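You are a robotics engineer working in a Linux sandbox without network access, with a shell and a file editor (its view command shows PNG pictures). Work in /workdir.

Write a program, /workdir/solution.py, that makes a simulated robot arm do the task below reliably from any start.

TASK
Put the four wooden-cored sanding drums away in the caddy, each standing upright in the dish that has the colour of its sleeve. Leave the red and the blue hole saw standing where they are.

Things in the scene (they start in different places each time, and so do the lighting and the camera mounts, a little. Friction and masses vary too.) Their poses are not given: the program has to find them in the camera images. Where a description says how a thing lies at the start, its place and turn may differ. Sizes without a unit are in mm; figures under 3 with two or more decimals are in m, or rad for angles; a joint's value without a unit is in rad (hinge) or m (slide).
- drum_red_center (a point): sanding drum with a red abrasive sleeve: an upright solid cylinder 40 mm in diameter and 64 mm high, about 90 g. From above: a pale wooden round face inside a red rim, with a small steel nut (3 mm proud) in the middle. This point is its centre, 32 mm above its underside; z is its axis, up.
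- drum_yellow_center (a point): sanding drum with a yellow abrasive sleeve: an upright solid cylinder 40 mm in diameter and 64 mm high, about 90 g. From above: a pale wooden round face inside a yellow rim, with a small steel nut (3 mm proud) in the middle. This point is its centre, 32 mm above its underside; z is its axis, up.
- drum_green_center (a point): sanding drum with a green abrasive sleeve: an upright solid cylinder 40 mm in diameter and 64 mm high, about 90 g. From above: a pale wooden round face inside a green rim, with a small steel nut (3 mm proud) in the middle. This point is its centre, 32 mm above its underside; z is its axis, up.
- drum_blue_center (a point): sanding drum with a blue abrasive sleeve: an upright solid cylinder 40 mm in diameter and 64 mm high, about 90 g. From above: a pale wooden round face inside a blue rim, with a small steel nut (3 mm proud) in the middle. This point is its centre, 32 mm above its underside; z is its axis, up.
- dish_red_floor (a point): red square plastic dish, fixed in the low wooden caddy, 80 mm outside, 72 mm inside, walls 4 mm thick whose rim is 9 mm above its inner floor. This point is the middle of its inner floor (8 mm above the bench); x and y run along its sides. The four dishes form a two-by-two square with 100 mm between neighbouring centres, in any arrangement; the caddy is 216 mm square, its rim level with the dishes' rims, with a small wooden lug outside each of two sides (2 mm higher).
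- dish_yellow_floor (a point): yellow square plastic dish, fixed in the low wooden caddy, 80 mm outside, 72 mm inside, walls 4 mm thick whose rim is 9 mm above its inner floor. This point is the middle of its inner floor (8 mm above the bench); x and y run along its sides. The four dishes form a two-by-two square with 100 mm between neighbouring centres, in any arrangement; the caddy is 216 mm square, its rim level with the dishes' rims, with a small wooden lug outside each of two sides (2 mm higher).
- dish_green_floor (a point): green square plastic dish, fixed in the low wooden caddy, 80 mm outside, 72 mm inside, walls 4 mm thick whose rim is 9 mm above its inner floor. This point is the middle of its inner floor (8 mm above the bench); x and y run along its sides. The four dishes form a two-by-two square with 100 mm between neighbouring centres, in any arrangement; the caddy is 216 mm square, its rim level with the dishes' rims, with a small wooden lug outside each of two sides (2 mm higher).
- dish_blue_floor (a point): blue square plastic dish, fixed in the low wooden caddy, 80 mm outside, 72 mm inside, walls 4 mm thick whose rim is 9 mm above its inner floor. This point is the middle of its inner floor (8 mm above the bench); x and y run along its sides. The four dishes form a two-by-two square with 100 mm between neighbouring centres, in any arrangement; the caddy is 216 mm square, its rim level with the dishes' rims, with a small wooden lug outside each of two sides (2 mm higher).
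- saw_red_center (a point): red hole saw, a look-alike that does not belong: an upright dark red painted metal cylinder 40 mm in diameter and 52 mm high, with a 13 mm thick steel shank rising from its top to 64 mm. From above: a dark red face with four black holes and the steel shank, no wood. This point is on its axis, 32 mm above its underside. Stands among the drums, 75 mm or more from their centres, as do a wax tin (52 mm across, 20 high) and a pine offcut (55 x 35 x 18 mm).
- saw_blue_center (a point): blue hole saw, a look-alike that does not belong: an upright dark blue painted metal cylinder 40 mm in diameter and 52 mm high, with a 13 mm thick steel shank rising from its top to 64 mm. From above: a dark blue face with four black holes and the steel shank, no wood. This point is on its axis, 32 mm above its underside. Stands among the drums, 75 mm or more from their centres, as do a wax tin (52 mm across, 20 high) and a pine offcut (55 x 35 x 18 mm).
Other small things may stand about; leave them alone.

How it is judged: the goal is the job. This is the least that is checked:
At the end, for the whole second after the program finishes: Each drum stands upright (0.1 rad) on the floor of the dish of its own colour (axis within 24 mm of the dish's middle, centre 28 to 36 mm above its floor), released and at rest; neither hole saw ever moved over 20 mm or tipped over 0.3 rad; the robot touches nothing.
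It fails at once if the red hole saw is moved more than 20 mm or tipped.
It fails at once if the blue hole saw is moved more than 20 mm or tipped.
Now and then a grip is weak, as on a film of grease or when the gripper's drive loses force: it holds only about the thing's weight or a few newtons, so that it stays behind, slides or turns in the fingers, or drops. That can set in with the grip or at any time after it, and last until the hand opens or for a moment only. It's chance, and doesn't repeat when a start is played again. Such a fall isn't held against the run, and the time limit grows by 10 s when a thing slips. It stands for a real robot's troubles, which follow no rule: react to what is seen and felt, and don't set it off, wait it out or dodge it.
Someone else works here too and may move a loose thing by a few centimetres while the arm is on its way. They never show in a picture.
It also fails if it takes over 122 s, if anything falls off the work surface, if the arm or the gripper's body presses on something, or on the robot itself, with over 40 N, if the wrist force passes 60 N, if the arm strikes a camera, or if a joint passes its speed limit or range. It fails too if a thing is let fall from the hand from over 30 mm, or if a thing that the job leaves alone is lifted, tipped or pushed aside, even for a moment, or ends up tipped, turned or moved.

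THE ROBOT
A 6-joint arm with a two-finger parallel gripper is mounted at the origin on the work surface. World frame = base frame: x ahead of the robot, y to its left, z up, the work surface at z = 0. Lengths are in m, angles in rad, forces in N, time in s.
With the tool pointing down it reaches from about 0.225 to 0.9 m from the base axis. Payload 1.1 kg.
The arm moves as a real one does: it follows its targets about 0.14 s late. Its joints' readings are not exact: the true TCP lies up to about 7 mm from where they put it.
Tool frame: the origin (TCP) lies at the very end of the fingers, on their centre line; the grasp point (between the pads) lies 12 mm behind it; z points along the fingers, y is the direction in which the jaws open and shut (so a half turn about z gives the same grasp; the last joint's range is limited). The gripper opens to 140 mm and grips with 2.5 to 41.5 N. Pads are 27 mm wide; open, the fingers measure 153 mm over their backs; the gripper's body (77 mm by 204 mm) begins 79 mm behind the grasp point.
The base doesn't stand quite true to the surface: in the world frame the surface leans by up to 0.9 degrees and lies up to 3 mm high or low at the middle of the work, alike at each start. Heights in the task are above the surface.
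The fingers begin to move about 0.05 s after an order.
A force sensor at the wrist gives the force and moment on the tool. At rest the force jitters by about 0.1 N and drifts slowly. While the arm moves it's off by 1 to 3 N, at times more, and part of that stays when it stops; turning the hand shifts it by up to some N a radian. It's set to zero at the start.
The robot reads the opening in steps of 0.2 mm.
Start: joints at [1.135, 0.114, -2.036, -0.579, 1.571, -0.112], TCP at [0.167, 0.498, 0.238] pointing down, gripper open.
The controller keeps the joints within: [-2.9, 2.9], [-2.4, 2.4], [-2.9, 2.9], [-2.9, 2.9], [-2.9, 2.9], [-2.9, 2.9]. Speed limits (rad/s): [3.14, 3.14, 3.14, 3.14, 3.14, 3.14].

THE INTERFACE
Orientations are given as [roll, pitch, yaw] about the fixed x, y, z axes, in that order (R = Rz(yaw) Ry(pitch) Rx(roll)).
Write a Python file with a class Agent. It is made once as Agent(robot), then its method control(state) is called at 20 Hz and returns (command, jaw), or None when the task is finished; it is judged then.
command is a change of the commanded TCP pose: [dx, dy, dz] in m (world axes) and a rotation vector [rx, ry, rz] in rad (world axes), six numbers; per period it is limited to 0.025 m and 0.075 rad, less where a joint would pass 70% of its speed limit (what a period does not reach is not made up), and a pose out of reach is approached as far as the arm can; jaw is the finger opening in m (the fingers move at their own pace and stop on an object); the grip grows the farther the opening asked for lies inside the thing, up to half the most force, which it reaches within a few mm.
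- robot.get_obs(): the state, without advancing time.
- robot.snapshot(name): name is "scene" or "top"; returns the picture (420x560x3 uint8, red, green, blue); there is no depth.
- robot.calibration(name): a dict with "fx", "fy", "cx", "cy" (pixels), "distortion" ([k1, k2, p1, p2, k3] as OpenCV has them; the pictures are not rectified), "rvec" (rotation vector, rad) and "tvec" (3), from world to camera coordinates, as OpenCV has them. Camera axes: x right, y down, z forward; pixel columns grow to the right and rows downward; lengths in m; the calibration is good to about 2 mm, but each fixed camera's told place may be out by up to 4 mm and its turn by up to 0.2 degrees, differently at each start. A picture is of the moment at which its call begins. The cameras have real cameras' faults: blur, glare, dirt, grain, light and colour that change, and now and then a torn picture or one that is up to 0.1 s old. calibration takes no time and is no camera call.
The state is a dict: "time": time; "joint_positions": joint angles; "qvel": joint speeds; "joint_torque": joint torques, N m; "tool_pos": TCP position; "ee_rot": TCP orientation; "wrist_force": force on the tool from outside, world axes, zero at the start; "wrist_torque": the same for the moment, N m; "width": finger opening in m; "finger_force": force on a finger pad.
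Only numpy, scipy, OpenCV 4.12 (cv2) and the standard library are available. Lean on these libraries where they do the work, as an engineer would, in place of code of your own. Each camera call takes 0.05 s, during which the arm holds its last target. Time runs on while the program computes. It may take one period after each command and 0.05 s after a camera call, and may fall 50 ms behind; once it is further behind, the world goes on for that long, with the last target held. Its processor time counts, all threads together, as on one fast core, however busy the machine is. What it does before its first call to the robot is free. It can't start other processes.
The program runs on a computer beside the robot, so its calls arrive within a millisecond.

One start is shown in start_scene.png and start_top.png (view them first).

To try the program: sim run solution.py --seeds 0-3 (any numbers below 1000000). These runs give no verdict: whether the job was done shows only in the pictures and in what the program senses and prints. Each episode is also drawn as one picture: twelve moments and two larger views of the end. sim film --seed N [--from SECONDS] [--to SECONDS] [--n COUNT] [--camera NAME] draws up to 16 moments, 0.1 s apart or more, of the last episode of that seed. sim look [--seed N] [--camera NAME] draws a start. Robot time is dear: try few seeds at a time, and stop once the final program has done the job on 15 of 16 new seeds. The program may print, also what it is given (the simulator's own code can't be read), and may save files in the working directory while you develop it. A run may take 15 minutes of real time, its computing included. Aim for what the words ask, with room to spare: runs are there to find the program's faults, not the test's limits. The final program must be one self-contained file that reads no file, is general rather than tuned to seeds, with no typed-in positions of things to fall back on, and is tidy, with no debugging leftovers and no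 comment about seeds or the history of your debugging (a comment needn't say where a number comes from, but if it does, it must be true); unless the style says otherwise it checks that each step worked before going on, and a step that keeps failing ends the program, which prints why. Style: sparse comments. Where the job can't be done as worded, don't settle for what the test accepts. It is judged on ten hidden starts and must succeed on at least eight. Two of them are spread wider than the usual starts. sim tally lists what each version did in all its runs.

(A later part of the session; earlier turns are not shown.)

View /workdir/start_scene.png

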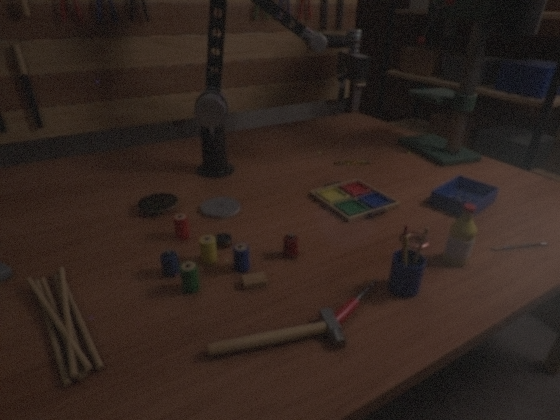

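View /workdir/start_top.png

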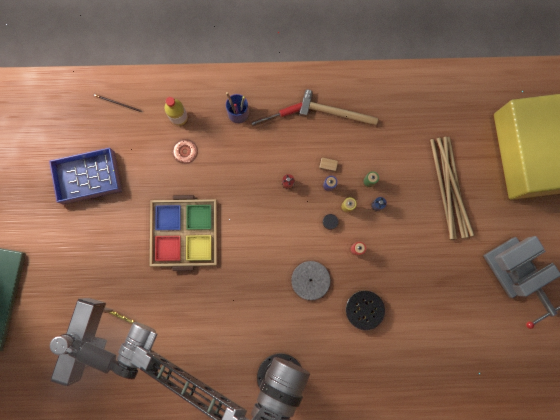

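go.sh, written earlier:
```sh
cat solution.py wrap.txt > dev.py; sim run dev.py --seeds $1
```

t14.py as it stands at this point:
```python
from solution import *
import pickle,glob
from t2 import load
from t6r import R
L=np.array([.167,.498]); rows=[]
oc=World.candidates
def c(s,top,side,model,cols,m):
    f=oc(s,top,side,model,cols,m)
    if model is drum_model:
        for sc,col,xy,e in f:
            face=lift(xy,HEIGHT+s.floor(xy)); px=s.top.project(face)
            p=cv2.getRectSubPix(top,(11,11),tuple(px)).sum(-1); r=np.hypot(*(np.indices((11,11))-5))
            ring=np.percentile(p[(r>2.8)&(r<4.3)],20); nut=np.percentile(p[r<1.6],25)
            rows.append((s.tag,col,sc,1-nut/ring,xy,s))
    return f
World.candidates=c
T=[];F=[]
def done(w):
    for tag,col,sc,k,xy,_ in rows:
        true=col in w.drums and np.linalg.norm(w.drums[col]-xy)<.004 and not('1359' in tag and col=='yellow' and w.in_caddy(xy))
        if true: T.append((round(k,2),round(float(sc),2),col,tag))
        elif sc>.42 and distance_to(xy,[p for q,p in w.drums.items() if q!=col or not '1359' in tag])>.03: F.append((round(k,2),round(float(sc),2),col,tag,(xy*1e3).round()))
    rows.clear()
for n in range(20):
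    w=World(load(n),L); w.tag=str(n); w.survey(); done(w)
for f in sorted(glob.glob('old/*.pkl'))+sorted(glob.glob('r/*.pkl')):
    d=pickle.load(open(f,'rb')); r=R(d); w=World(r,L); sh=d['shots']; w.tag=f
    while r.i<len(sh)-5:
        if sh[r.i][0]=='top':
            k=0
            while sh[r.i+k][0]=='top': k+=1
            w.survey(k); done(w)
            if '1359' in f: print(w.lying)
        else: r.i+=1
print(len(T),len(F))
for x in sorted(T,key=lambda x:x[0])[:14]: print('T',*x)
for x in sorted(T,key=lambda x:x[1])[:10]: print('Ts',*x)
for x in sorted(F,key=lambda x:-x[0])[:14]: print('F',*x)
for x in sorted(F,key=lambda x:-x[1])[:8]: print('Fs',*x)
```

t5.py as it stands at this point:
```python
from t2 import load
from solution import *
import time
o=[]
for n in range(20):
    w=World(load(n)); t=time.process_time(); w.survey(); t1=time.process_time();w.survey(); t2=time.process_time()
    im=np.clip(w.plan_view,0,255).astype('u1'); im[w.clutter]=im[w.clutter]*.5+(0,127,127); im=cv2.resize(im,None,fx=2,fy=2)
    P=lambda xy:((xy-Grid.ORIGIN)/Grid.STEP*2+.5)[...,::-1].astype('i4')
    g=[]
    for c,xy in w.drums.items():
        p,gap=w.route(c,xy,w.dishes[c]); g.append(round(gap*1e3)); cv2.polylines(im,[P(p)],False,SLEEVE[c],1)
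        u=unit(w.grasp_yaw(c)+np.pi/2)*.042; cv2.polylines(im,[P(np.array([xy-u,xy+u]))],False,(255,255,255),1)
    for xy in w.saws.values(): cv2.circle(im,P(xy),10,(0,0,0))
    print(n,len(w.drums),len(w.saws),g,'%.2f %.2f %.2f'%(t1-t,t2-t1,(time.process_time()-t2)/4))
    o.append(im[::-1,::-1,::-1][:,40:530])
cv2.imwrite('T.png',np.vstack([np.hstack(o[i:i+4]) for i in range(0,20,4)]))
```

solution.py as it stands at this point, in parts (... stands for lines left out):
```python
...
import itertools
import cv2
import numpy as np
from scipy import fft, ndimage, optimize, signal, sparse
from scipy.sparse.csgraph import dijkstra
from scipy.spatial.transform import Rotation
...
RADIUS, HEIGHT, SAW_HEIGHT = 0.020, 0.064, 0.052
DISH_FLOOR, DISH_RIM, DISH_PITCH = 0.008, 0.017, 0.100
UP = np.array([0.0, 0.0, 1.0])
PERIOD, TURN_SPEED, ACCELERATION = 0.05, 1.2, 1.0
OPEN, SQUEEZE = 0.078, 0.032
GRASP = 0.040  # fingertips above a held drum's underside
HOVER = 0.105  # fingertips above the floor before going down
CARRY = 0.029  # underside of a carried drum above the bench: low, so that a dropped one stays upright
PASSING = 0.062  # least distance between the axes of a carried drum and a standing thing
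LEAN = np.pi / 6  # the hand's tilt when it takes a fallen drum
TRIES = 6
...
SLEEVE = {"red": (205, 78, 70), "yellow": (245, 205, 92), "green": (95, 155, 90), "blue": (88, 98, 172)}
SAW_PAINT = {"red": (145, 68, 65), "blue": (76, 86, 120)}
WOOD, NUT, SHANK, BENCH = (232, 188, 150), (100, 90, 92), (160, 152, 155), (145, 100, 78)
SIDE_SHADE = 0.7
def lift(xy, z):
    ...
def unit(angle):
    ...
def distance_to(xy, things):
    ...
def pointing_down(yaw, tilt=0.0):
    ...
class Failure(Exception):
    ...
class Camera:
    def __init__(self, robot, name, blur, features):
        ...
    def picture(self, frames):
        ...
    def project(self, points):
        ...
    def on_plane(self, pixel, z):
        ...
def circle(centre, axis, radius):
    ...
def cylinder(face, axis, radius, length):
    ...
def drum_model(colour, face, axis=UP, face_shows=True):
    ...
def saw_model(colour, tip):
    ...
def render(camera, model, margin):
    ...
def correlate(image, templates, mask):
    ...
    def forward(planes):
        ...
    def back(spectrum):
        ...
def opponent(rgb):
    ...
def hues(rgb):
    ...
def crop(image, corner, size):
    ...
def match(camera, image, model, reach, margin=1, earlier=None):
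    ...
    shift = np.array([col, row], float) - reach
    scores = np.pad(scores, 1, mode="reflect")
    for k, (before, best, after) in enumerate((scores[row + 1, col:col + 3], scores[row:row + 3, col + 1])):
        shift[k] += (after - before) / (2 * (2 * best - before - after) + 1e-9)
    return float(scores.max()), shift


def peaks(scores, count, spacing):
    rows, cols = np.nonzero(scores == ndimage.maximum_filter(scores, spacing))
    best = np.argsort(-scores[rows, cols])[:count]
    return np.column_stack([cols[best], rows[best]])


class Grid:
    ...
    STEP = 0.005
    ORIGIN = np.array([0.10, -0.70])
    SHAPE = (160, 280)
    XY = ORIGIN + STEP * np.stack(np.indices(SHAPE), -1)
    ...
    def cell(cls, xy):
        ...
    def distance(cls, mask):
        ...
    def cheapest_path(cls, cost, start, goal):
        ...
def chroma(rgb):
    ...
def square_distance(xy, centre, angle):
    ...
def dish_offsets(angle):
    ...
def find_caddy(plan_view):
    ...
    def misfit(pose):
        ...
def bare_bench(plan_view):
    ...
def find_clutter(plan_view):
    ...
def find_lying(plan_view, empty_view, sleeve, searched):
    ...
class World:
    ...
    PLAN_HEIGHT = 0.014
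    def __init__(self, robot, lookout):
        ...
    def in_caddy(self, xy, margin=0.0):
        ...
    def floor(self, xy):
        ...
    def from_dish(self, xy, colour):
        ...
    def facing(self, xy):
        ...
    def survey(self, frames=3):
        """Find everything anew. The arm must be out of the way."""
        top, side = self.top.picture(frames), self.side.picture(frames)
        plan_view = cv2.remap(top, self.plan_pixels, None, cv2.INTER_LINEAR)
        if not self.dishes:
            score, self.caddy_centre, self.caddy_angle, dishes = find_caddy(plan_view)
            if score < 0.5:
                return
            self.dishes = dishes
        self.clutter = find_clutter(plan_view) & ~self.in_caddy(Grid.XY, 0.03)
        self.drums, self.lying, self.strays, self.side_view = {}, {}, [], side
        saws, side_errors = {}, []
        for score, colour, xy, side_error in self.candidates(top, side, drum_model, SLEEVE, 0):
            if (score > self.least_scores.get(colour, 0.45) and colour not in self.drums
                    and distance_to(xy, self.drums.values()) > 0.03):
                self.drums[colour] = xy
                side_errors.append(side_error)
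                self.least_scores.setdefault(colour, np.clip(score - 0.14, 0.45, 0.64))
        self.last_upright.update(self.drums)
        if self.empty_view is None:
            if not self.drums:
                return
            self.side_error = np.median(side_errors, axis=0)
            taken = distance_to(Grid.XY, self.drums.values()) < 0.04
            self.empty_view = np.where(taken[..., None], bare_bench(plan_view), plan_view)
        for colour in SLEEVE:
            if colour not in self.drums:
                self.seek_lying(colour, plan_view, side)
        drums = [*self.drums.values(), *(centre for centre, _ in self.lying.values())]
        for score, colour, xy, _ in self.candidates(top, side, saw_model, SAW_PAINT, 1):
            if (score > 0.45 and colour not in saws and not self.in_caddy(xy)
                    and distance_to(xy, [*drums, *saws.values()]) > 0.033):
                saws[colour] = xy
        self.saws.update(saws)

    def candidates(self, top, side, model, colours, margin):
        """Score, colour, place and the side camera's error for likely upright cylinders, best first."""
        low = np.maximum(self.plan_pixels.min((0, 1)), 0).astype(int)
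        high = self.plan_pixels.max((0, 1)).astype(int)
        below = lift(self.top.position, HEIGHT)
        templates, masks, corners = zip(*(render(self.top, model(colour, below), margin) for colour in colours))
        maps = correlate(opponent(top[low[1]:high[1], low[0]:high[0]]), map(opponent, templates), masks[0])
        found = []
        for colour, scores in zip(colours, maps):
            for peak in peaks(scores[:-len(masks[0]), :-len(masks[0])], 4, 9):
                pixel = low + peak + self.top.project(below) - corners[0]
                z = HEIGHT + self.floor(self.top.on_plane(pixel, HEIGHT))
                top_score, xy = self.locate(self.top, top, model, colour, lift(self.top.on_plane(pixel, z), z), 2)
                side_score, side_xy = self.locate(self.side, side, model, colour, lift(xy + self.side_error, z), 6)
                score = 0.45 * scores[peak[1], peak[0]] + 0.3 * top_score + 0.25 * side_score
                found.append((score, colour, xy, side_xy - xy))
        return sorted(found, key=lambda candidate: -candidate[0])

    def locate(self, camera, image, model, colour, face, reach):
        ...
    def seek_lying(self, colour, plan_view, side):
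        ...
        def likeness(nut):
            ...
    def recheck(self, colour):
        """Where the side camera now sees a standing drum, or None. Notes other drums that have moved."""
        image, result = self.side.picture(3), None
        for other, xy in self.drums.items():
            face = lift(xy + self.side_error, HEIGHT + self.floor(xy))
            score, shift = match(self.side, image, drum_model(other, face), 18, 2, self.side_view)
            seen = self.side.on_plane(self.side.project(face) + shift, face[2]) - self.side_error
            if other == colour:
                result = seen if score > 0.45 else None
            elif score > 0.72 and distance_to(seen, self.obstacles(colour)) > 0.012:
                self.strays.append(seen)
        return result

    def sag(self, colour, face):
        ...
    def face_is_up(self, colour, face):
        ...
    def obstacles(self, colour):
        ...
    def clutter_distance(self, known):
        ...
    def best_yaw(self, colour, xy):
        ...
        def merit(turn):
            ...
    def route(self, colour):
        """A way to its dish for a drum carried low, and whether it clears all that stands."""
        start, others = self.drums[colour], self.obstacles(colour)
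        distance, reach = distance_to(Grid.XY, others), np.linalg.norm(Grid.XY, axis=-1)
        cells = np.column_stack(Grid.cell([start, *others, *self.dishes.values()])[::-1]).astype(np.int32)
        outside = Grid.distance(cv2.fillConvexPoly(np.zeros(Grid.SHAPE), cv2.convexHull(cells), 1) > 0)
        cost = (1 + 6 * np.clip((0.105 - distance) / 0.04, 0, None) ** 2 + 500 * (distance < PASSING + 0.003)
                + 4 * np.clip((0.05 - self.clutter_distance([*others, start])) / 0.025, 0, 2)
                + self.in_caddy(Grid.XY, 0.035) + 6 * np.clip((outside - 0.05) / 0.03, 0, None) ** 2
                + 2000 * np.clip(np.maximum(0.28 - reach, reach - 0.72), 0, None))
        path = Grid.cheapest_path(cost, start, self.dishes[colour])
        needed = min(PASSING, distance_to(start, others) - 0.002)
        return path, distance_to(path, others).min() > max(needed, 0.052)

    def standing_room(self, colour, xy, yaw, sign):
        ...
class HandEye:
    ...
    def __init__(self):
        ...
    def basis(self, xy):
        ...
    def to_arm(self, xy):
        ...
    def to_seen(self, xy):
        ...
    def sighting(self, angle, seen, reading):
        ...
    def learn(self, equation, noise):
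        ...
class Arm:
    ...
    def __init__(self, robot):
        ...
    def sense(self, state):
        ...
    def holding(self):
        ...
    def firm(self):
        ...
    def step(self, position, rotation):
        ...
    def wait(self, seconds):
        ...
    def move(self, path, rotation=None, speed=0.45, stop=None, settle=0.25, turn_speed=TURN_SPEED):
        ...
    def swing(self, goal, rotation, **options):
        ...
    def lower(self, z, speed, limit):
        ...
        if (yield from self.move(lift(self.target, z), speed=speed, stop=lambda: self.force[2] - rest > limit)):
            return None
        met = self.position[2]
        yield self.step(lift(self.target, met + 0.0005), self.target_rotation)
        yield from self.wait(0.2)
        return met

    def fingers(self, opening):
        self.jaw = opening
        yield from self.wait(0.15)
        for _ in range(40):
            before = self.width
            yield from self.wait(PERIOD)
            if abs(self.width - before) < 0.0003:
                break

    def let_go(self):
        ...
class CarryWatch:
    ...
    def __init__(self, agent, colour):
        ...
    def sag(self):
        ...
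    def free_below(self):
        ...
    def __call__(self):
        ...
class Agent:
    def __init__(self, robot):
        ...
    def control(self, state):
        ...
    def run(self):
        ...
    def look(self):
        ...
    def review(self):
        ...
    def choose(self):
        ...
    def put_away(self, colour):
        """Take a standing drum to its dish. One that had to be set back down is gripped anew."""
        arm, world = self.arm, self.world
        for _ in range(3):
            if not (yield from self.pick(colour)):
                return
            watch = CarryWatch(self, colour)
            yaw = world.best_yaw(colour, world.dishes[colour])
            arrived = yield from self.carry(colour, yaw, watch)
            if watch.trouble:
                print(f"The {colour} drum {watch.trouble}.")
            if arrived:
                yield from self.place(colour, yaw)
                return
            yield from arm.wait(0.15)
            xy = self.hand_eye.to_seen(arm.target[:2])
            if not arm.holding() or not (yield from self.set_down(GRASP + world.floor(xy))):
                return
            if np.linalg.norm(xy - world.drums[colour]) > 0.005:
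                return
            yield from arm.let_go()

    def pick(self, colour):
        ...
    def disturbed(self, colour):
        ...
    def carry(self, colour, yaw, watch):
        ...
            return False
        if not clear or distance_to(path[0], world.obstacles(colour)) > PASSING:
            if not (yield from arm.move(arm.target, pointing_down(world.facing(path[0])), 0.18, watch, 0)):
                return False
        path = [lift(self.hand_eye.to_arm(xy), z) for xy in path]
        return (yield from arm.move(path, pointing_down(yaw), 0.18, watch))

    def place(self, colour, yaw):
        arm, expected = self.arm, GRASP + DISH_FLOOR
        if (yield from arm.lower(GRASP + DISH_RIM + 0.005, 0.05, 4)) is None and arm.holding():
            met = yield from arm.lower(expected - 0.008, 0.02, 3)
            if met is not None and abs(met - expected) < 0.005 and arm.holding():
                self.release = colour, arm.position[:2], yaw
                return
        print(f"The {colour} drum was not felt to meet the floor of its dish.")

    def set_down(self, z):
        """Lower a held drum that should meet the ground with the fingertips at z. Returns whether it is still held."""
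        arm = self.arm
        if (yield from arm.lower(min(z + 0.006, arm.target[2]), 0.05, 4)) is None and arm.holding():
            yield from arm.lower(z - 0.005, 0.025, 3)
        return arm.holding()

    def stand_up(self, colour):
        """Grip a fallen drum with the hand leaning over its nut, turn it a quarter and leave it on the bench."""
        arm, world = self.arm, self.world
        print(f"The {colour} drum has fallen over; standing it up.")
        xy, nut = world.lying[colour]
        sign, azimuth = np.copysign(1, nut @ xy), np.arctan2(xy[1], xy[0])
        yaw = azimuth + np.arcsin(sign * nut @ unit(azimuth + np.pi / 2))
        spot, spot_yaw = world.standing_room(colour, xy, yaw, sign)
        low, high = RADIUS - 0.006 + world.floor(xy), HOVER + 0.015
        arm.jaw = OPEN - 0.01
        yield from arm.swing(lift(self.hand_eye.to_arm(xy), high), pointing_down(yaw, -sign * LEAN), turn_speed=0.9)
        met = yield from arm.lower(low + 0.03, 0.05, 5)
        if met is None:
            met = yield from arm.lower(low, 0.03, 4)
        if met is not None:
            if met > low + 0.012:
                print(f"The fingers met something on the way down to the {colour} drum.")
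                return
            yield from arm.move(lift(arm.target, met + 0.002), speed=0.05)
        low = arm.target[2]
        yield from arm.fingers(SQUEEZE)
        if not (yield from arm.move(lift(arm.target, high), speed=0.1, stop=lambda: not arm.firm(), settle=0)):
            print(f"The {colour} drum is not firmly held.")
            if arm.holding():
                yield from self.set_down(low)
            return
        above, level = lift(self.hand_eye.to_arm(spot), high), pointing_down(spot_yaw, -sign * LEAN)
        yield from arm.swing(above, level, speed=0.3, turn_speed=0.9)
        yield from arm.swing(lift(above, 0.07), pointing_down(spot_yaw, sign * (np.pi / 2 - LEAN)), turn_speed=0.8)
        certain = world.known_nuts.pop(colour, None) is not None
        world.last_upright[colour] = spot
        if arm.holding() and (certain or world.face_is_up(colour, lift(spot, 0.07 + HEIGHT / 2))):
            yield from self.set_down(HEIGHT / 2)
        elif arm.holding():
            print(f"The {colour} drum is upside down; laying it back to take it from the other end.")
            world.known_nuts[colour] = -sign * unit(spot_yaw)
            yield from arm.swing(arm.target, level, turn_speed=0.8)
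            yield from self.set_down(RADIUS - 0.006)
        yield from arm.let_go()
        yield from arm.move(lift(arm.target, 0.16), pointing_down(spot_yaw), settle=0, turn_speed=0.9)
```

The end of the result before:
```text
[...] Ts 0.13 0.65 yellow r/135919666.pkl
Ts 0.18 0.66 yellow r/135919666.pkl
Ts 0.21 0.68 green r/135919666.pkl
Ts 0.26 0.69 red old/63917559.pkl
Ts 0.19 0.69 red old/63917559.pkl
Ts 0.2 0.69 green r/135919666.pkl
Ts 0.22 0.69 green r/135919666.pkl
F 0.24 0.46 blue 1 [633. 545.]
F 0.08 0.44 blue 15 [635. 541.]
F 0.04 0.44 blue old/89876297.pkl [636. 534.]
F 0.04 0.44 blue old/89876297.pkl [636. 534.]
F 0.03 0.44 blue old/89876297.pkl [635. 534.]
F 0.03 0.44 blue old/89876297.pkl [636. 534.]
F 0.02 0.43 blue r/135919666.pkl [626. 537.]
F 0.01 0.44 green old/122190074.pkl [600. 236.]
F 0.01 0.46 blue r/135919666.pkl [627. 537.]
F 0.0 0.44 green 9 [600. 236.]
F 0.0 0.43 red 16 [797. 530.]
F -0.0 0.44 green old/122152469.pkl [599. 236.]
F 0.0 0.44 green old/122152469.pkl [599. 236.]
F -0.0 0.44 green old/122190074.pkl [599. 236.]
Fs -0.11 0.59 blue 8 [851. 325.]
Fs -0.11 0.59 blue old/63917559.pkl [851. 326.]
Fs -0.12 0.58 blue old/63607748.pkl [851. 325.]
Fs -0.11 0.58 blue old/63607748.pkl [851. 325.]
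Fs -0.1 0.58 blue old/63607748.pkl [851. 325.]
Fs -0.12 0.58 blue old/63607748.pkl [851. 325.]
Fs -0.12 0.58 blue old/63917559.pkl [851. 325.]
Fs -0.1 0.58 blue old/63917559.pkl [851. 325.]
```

```bash
cd /workdir; python - <<'E'
s=open('solution.py').read()
def rep(a,b):
    global s
    assert s.count(a)==1,a
    s=s.replace(a,b)
rep('''def peaks(''','''def nut_contrast(image, pixel):
    """How much darker the middle of a face is than the wood around it, in the top picture."""
    patch = crop(image, pixel - 5, np.array([11, 11])).sum(-1)
    radius = np.hypot(*(np.indices(patch.shape) - 5))
    return 1 - np.percentile(patch[radius < 1.6], 25) / (np.percentile(patch[(radius > 2.8) & (radius < 4.3)], 20) + 1)


def peaks(''')
rep('''                found.append(''','''                if model is drum_model:
                    score -= 2 * max(0, 0.1 - nut_contrast(top, self.top.project(lift(xy, z))))
                found.append(''')
rep("score > 0.72 and","score > 0.87 and")
rep("np.clip(score - 0.14, 0.45, 0.64)","np.clip(score - 0.2, 0.45, 0.6)")
open('solution.py','w').write(s)
E
mv r/* old/; sh go.sh 20-25 | grep -v "recheck [a-z]* \[ *-\?[0-4]\.[0-9]* *-\?[0-4]\.[0-9 ]*\] *$" | cut -c1-220
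```

```text
seed 20: ran (69.09 s, 1.74 s of it while the program computed)
  peaks (forces smoothed over 0.04 s; joint_speed as a share of its limit): {'wrist_N': 13.29, 'joint_speed': 0.32}; upsets: ['drum_red was moved 26 mm at 3.0 s']
  printed:
      0.0 survey blue [ 473.8 -486.4] 713 green [570.5 -87.9] 416 red [ 380.2 -319.8] 545 yellow [ 543.6 -184.9] 512 saws [ 466.3 -183.9] [ 503.5 -114. ]
      3.5 recheck yellow [-0.5  0.1] [array([ 359.2, -305.1])]
      5.2 recheck yellow [-2.1 -0.1] [array([ 359.2, -305.1])]
      5.7 recheck yellow [-3.   0.2] [array([ 359.2, -305.1])]
    The yellow drum is only weakly held.
      8.9 recheck yellow [0.7 1.2] [array([ 359.2, -305.1])]
      10.7 recheck yellow [-1.7  1.3] [array([ 359.2, -305.1])]
      11.2 recheck yellow [-1.8  1.7] [array([ 359.2, -305.1])]
      17.9 met 49.2 [558.9 329.7  49.2]
      20.7 survey blue [ 473.9 -486.4] 713 green [570.5 -87.9] 416 red [ 359.1 -304. ] 529 yellow [554.5 326.1] 3 saws [ 466.2 -184. ] [ 503.5 -114. ]
      26.1 recheck green [0.  6.2] 
      32.1 met 49.5 [464.7 326.3  49.3]
      34.8 survey blue [ 473.8 -486.4] 713 green [459.2 324. ] 2 red [ 358.8 -304.1] 529 yellow [554.9 325.8] 3 saws [ 466.3 -183.9] [ 503.6 -114. ]
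      40.5 recheck red [5.4 0.2] 
      47.1 met 47.5 [566.7 227.8  47.6]
      50.0 survey blue [ 473.9 -486.4] 713 green [459.2 324. ] 2 red [559.1 228.7] 1 yellow [555.  325.8] 3 saws [ 466.3 -184. ] [ 503.5 -113.9]
      64.3 met 47.9 [466.4 226.4  48. ]
      67.0 survey blue [458.1 227.1] 1 green [459.3 324. ] 2 red [559.1 228.7] 1 yellow [554.8 326. ] 3 saws [ 466.4 -183.9] [ 503.5 -114. ]
    All four drums stand in their dishes. Off the middle: yellow 3 mm, green 2 mm, red 1 mm, blue 1 mm.
    saved r/92477847.pkl
seed 21: ran (59.48 s, 1.82 s of it while the program computed)
  peaks (forces smoothed over 0.04 s; joint_speed as a share of its limit): {'wrist_N': 11.01, 'joint_speed': 0.33}
  printed:
      0.0 survey blue [669.7  44.3] 306 green [494.4 -67.1] 403 red [ 440.4 -445.9] 681 yellow [581.3 -33.2] 345 saws [ 482.3 -290.6] [ 568.7 -265. ]
      11.1 met 49.7 [443.4 363.4  49.9]
      13.8 survey blue [669.7  44.3] 306 green [447.6 369.2] 1 red [ 440.3 -445.9] 681 yellow [581.2 -33.2] 345 saws [ 482.3 -290.6] [ 568.7 -265. ]
      18.8 recheck yellow [  1.8 -10.8] 
      24.3 met 49.4 [538.7 335.8  49.5]
      27.1 survey blue [669.7  44.3] 306 green [447.7 369.2] 1 red [ 440.3 -445.9] 681 yellow [543.5 341. ] 2 saws [ 482.3 -290.6] [ 568.7 -265.1]
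      32.2 recheck blue [3.3 5.1] 
      37.3 met 50.2 [413.  268.4  50.3]
      39.9 survey blue [420.7 271.9] 2 green [447.7 369.2] 1 red [ 440.4 -445.9] 681 yellow [543.5 341. ] 2 saws [ 482.3 -290.6] [ 568.7 -265.1]
      45.9 recheck red [16.6  4.7] 
      54.3 met 47.3 [508.4 239.3  47.2]
      57.1 survey blue [420.7 271.9] 2 green [447.6 369.2] 1 red [514.8 243.8] 1 yellow [543.5 341. ] 2 saws [ 482.3 -290.6] [ 568.7 -265. ]
    All four drums stand in their dishes. Off the middle: green 1 mm, yellow 2 mm, blue 2 mm, red 1 mm.
    saved r/81200283.pkl
seed 22: ran (60.53 s, 1.28 s of it while the program computed)
  peaks (forces smoothed over 0.04 s; joint_speed as a share of its limit): {'wrist_N': 14.19, 'joint_speed': 0.35}
  printed:
      0.0 survey blue [689.1  -0.5] 224 green [ 585.1 -232.6] 330 red [ 440.5 -314.6] 396 yellow [ 563.1 -369.8] 564 saws [523.1 -86.1] [ 600.4 -302.3]
      10.0 met 49.8 [443.  185.1  50. ]
      12.7 survey blue [444.6 183.2] 2 green [ 585.1 -232.7] 330 red [ 440.3 -314.6] 396 yellow [ 563.4 -369.9] 564 saws [523. -86.] [ 600.5 -302.3]
      18.6 recheck yellow [-2.1  5.2] 
      26.4 met 48.4 [542.  196.7  48.5]
      29.2 survey blue [444.6 183.2] 2 green [ 585.1 -232.6] 330 red [ 440.4 -314.6] 396 yellow [537.  199.6] 5 saws [523.  -86.1] [ 600.5 -302.4]
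      41.4 met 48.5 [555.4  95.4  48.6]
      44.5 survey blue [444.6 183.2] 2 green [554.5  95.5] 1 red [ 440.3 -314.6] 396 yellow [537.  199.6] 5 saws [523.  -86.1] [ 600.7 -302.2]
      55.6 met 48.0 [455.4  84.8  48.2]
      58.6 survey blue [444.6 183.2] 2 green [554.6  95.6] 1 red [454.3  84.7] 1 yellow [537.  199.6] 5 saws [523.  -86.1] [ 600.8 -302.2]
    All four drums stand in their dishes. Off the middle: blue 2 mm, yellow 5 mm, green 1 mm, red 1 mm.
    saved r/82175698.pkl
seed 23: ran (62.79 s, 1.94 s of it while the program computed)
  peaks (forces smoothed over 0.04 s; joint_speed as a share of its limit): {'wrist_N': 14.2, 'joint_speed': 0.3}; upsets: ['drum_red was moved 27 mm at 2.8 s']
  printed:
      0.1 survey blue [ 567.9 -258. ] 438 green [599.8 -19.4] 300 red [ 541.  -178.1] 368 yellow [ 638.9 -279.9] 540 saws [518.4 -40.4] [ 477.5 -402.2]
      3.9 recheck yellow [-0.6  0.3] [array([ 562.4, -161.4])]
      5.7 recheck yellow [-0.8  0.5] [array([ 562.4, -161.4])]
      6.2 recheck yellow [-1.9  6.1] [array([ 562.4, -161.4])]
      15.1 met 49.5 [418.  343.8  49.4]
      17.8 survey blue [ 568.  -257.9] 438 green [599.8 -19.4] 300 red [ 562.3 -161.5] 346 yellow [416. 342.] 1 saws [518.4 -40.4] [ 477.5 -402.2]
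      28.5 met 49.6 [515.7 317.1  49.7]
      31.2 survey blue [ 568.  -257.9] 438 green [513.  316.1] 0 red [ 562.3 -161.5] 347 yellow [416. 342.] 1 saws [518.3 -40.4] [ 477.5 -402.2]
      44.0 met 49.6 [392.7 247.6  49.8]
      46.6 survey blue [390.5 246.8] 0 green [513.  316.1] 0 red [ 562.3 -161.5] 347 yellow [416.  342.2] 1 saws [518.3 -40.4] [ 477.5 -402.2]
      58.0 met 49.2 [489.  220.2  49.3]
      60.9 survey blue [390.5 246.8] 0 green [513.  316.1] 0 red [486.4 219.8] 0 yellow [416.  342.1] 1 saws [518.3 -40.5] [ 477.5 -402.2]
    All four drums stand in their dishes. Off the middle: yellow 1 mm, green 0 mm, blue 0 mm, red 0 mm.
    saved r/79466715.pkl
seed 24: ran (64.72 s, 1.42 s of it while the program computed)
  peaks (forces smoothed over 0.04 s; joint_speed as a share of its limit): {'wrist_N': 10.98, 'joint_speed': 0.35}; upsets: ['drum_red was moved 35 mm at 3.1 s']
  printed:
      0.1 survey blue [ 524.6 -124.1] 341 green [ 321.7 -353.7] 671 red [ 475.  -455.3] 773 yellow [549.3 -18.5] 236 saws [ 484.2 -196. ] [488.2 -53.3]
      3.9 recheck green [ 0.3 -0. ] [array([ 442.1, -468.9])]
      5.6 recheck green [ 1.3 -1.8] [array([ 442.1, -468.9])]
      6.1 recheck green [-0.2  5.7] [array([ 442.1, -468.9])]
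      14.1 met 47.0 [625.2 316.7  47.1]
      17.1 survey blue [ 524.6 -124.1] 341 green [616.3 325.6] 8 red [ 443.4 -469.6] 787 yellow [549.3 -18.5] 236 saws [ 484.2 -196. ] [488.2 -53.4]
      32.4 met 47.6 [528.8 312.7  47.8]
      35.1 survey blue [ 524.6 -124.1] 341 green [616.3 325.6] 8 red [525.6 315.2] 2 yellow [549.3 -18.5] 236 saws [ 484.2 -196. ] [488.2 -53.4]
      40.5 recheck blue [-1.  -5.2] 
      47.0 met 48.4 [627.9 213.2  48.5]
      50.0 survey blue [623.5 219. ] 2 green [616.2 325.6] 8 red [525.6 315.2] 2 yellow [549.3 -18.5] 236 saws [ 483.8 -195.7] [488.2 -53.4]
      60.0 met 48.9 [528.  212.2  49.1]
      62.8 survey blue [623.5 219. ] 2 green [616.3 325.6] 8 red [525.6 315.2] 2 yellow [522.9 219.2] 2 saws [ 483.8 -195.8] [488.2 -53.4]
    All four drums stand in their dishes. Off the middle: green 8 mm, red 2 mm, blue 2 mm, yellow 2 mm.
    saved r/69599348.pkl
seed 25: ran (67.34 s, 1.79 s of it while the program computed)
  peaks (forces smoothed over 0.04 s; joint_speed as a share of its limit): {'wrist_N': 13.99, 'joint_speed': 0.28}
  printed:
      0.1 survey blue [ 429.6 -221.8] 503 green [605.5 -79. ] 345 red [ 510.9 -219.1] 393 yellow [530.1 -91.9] 264 saws [ 612.3 -187.5] [ 451.  -417.9]
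    The blue drum is only weakly held.
      17.6 met 48.9 [444.  281.5  49.1]
      20.2 survey blue [437.5 281.6] 4 green [605.5 -79. ] 345 red [ 510.8 -219.1] 393 yellow [530.1 -91.8] 264 saws [ 612.3 -187.5] [ 451.  -417.9]
      30.9 met 49.3 [547.1 272.3  49.4]
      33.7 survey blue [437.5 281.6] 4 green [541.4 271.4] 2 red [ 510.9 -219.1] 393 yellow [530.4 -91.8] 264 saws [ 612.4 -187.5] [ 450.9 -417.9]
    The red drum is only weakly held.
      50.2 met 48.9 [438.2 182.2  49.1]
      53.0 survey blue [437.5 281.6] 4 green [541.4 271.4] 2 red [433.2 182.7] 0 yellow [530.4 -92. ] 264 saws [ 612.4 -187.6] [ 451.  -417.9]
      62.6 met 48.7 [537.8 172.3  48.8]
      65.6 survey blue [437.5 281.6] 4 green [541.4 271.4] 2 red [433.1 182.6] 0 yellow [532.4 173.6] 0 saws [ 612.4 -187.5] [ 451.2 -417.8]
    All four drums stand in their dishes. Off the middle: blue 4 mm, green 2 mm, red 0 mm, yellow 0 mm.
    saved r/77216387.pkl
seed 20 drawn, picture: /workdir/pics/film_40_20.png
seed 21 drawn, picture: /workdir/pics/film_40_21.png
seed 22 drawn, picture: /workdir/pics/film_40_22.png
seed 23 drawn, picture: /workdir/pics/film_40_23.png
seed 24 drawn, picture: /workdir/pics/film_40_24.png
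seed 25 drawn, picture: /workdir/pics/film_40_25.png
6 run
```

```bash
cd /workdir; python - <<'E'
s=open('solution.py').read()
def rep(a,b):
    global s
    assert s.count(a)==1,a
    s=s.replace(a,b)
a=s.index('    def place(self'); b=s.index('    def stand_up')
s=s[:a]+'''    def place(self, colour, yaw):
        arm, expected = self.arm, GRASP + DISH_FLOOR
        met = yield from arm.set_down(expected, DISH_RIM - DISH_FLOOR + 0.005)
        if met is not None and abs(met - expected) < 0.005 and arm.holding():
            self.release = colour, arm.position[:2], yaw
        else:
            print(f"The {colour} drum was not felt to meet the floor of its dish.")

'''+s[b:]
rep('''    def fingers(self''','''    def set_down(self, z, slow_from=0.007):
        """Lower a held drum that should land with the fingertips at z. Returns where it did, or None."""
        if self.holding() and self.target[2] > z + slow_from:
            yield from self.lower(z + slow_from, 0.05, 4)
        if self.holding():
            return (yield from self.lower(z - 0.007, 0.02, 3))
        return None

    def fingers(self''')
rep('''            if not arm.holding() or not (yield from self.set_down(GRASP + world.floor(xy))):
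                return
            if np.linalg.norm(xy - world.drums[colour]) > 0.005:
''','''            yield from arm.set_down(GRASP + world.floor(xy))
            if not arm.holding() or np.linalg.norm(xy - world.drums[colour]) > 0.005:
''')
rep('''            if arm.holding():
                yield from self.set_down(low)
''','''            yield from arm.set_down(low)
''')
s=s.replace("self.set_down(","arm.set_down(")
rep('''        cost = (1 + 6''','''        clutter = self.clutter_distance([*others, start])
        cost = (1 + 6''')
rep("+ 4 * np.clip((0.05 - self.clutter_distance([*others, start])) / 0.025, 0, 2)","+ 4 * np.clip((0.05 - clutter) / 0.025, 0, 2) + 60 * (clutter < 0.03)")
rep('''        needed = min(PASSING, distance_to(start, others) - 0.002)
        return path, distance_to(path, others).min() > max(needed, 0.052)
''','''        gaps, clutter_gaps = distance_to(path, others), clutter[Grid.cell(path)]
        return path, (len(self.saws) == len(SAW_PAINT) and gaps.min() > np.clip(gaps[0] - 0.002, 0.052, PASSING)
                      and clutter_gaps.min() > min(0.024, clutter_gaps[0] - 0.003))
''')
open('solution.py','w').write(s)
t=open('inject.txt').read()
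t=t.replace("self.active = True","self.active = st['time']").replace("0.0402 if self.active else","0.0402 if self.active and st['time'] < self.active + .2 else")
open('inject.txt','w').write(t)
t=open('t5.py').read()
t=t.replace("World(load(n))","World(load(n),np.array([.167,.498]))").replace("w.plan_view","w.empty_view").replace("w.route(c,xy,w.dishes[c]); g.append(round(gap*1e3))","w.route(c); g.append(bool(gap))").replace("w.grasp_yaw(c)","w.best_yaw(c,xy)")
open('t5.py','w').write(t)
E
OMP_NUM_THREADS=1 python t5.py
inj(){ (cat solution.py; sed "s/FAULTS/$1/;s/MISS/$2/" inject.txt; cat wrap.txt) > dev$3.py; sim run dev$3.py --seeds $3 | grep -v recheck | cut -c1-240; }
mv r/* old/; inj "['bench','caddy']" False 10; inj "['dish']" False 11
```

View /workdir/T.png

```text
0 4 2 [True, True, True, True] 0.75 0.29 0.04
1 4 2 [True, True, True, True] 0.53 0.29 0.04
2 4 2 [True, True, True, True] 0.47 0.32 0.04
3 4 2 [True, True, True, True] 0.92 0.32 0.05
4 4 2 [True, True, True, True] 0.49 0.29 0.04
5 4 2 [True, True, True, True] 0.43 0.30 0.04
6 4 2 [True, True, True, True] 0.44 0.31 0.04
7 4 2 [True, True, True, True] 0.44 0.38 0.06
8 4 2 [True, True, True, True] 0.49 0.29 0.04
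9 4 2 [True, True, True, True] 0.43 0.31 0.04
10 4 2 [True, True, True, True] 0.46 0.31 0.04
11 4 2 [True, True, True, True] 0.52 0.34 0.04
12 4 2 [True, True, True, True] 0.43 0.30 0.04
13 4 2 [True, True, True, True] 0.45 0.31 0.04
14 4 2 [True, True, True, True] 0.42 0.35 0.06
15 4 2 [True, True, True, True] 0.51 0.30 0.04
16 4 2 [True, True, True, True] 0.44 0.30 0.04
17 4 2 [True, True, True, True] 0.42 0.37 0.04
18 4 2 [True, True, True, True] 0.42 0.30 0.04
19 4 2 [True, True, True, True] 0.44 0.31 0.05
seed 10: ran (106.41 s, 1.61 s of it while the program computed)
  peaks (forces smoothed over 0.04 s; joint_speed as a share of its limit): {'wrist_N': 9.38, 'joint_speed': 0.54}
  printed:
      0.0 survey blue [ 423.6 -476.6] 734 green [663.  -16.7] 229 red [ 594.7 -186.2] 310 yellow [ 404.9 -350.1] 516 saws [460.7 -29.3] [ 424.7 -184.1]
      INJECT bench 8.3583 [ 505.1 -415.9]
    The blue drum slipped out of the fingers.
      12.8 survey blue [ 518.9 -394.8] 631 green [663.  -16.7] 229 red [ 594.6 -186.2] 310 yellow [ 405.  -350.1] 516 saws [460.8 -29.2] [ 424.7 -184. ]
      INJECT caddy 23.9083 [536.6  96.3]
    The blue drum slipped out of the fingers.
      27.0 survey green [663.  -16.7] 229 red [ 594.6 -186.2] 310 yellow [ 404.9 -350.1] 516 saws [460.8 -29.2] [ 424.8 -184. ] LYING blue [498.1 168.2] [-1.   0.3]
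    The blue drum has fallen over; standing it up.
      27.0 standing_room (array([400., 215.]), np.float64(2.0639919836975964), np.float64(-0.2617993877991497), np.float64(-1.0))
      39.6 face_is_up True
      41.4 met 34.4 [401.6 215.6  34.6]
      46.6 survey blue [398.5 223.9] 123 green [663.  -16.6] 229 red [ 594.6 -186.2] 310 yellow [ 405.  -350.1] 516 saws [460.8 -29.2] [ 424.7 -184.1]
      54.6 met 47.8 [533.2 251.8  47.9]
      57.4 survey blue [532.3 252.5] 1 green [663.  -16.7] 229 red [ 594.6 -186.2] 310 yellow [ 405.  -350.1] 516 saws [460.8 -29.3] [ 424.8 -184. ]
      67.2 met 48.9 [631.2 226.8  49. ]
      70.2 survey blue [532.3 252.5] 1 green [629.7 227.6] 1 red [ 594.6 -186.2] 310 yellow [ 405.  -350.1] 516 saws [460.8 -29.2] [ 424.8 -184. ]
    The yellow drum is only weakly held.
      88.2 met 47.6 [509.4 154.7  47.7]
      91.1 survey blue [532.3 252.5] 1 green [629.7 227.6] 1 red [ 594.6 -186.1] 310 yellow [506.9 156.4] 1 saws [460.7 -29.2] [ 424.8 -184. ]
      101.4 met 48.5 [607.4 129.2  48.5]
      104.6 survey blue [532.3 252.5] 1 green [629.7 227.6] 1 red [605.4 131.2] 0 yellow [506.9 156.4] 2 saws [460.8 -29.3] [ 424.8 -184. ]
    All four drums stand in their dishes. Off the middle: blue 1 mm, green 1 mm, yellow 1 mm, red 0 mm.
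    saved r/94339578.pkl
seed 10 drawn, picture: /workdir/pics/film_41_10.png
1 run
seed 11: ran (70.11 s, 1.36 s of it while the program computed)
  peaks (forces smoothed over 0.04 s; joint_speed as a share of its limit): {'wrist_N': 21.29, 'joint_speed': 0.29}
  printed:
      0.0 survey blue [ 417.3 -374.7] 688 green [ 467.6 -109.8] 321 red [ 512.3 -348.6] 533 yellow [ 477.5 -249.2] 550 saws [ 561.6 -250.4] [580.  -60.6]
      INJECT dish 10.0417 [413.2 234.7]
    The yellow drum slipped out of the fingers.
      10.6 met 70.1 [433.3 272.5  72. ]
      13.1 survey blue [ 417.2 -374.7] 688 green [ 467.7 -109.8] 321 red [ 512.1 -348.8] 533 yellow [425.1 249.4] 94 saws [ 561.5 -250.4] [580.  -60.5]
      20.6 met 48.8 [445.9 341.1  48.8]
      23.3 survey blue [ 417.3 -374.7] 688 green [ 467.6 -109.8] 321 red [ 512.1 -348.8] 533 yellow [442.8 337.8] 4 saws [ 561.6 -250.4] [579.8 -60.7]
      36.8 met 47.9 [543.6 312.4  48. ]
      39.6 survey blue [535.5 311.4] 5 green [ 467.5 -109.9] 321 red [ 512.1 -348.8] 533 yellow [442.1 337.9] 4 saws [ 561.7 -250.4] [579.8 -60.6]
      50.2 met 49.3 [418.7 247.5  49.4]
      53.0 survey blue [536.1 311.9] 5 green [413.4 244.4] 2 red [ 512.7 -348.4] 533 yellow [441.4 337.9] 4 saws [ 561.5 -250.4] [579.7 -60.5]
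      65.4 met 48.4 [514.5 215.6  48.5]
      68.2 survey blue [535.9 311.8] 5 green [413.5 244.5] 2 red [509.2 215.5] 1 yellow [442.9 337.7] 4 saws [ 561.6 -250.4] [579.8 -60.6]
    All four drums stand in their dishes. Off the middle: yellow 4 mm, blue 5 mm, green 2 mm, red 1 mm.
    saved r/135919666.pkl
seed 11 drawn, picture: /workdir/pics/film_42_11.png
1 run
```

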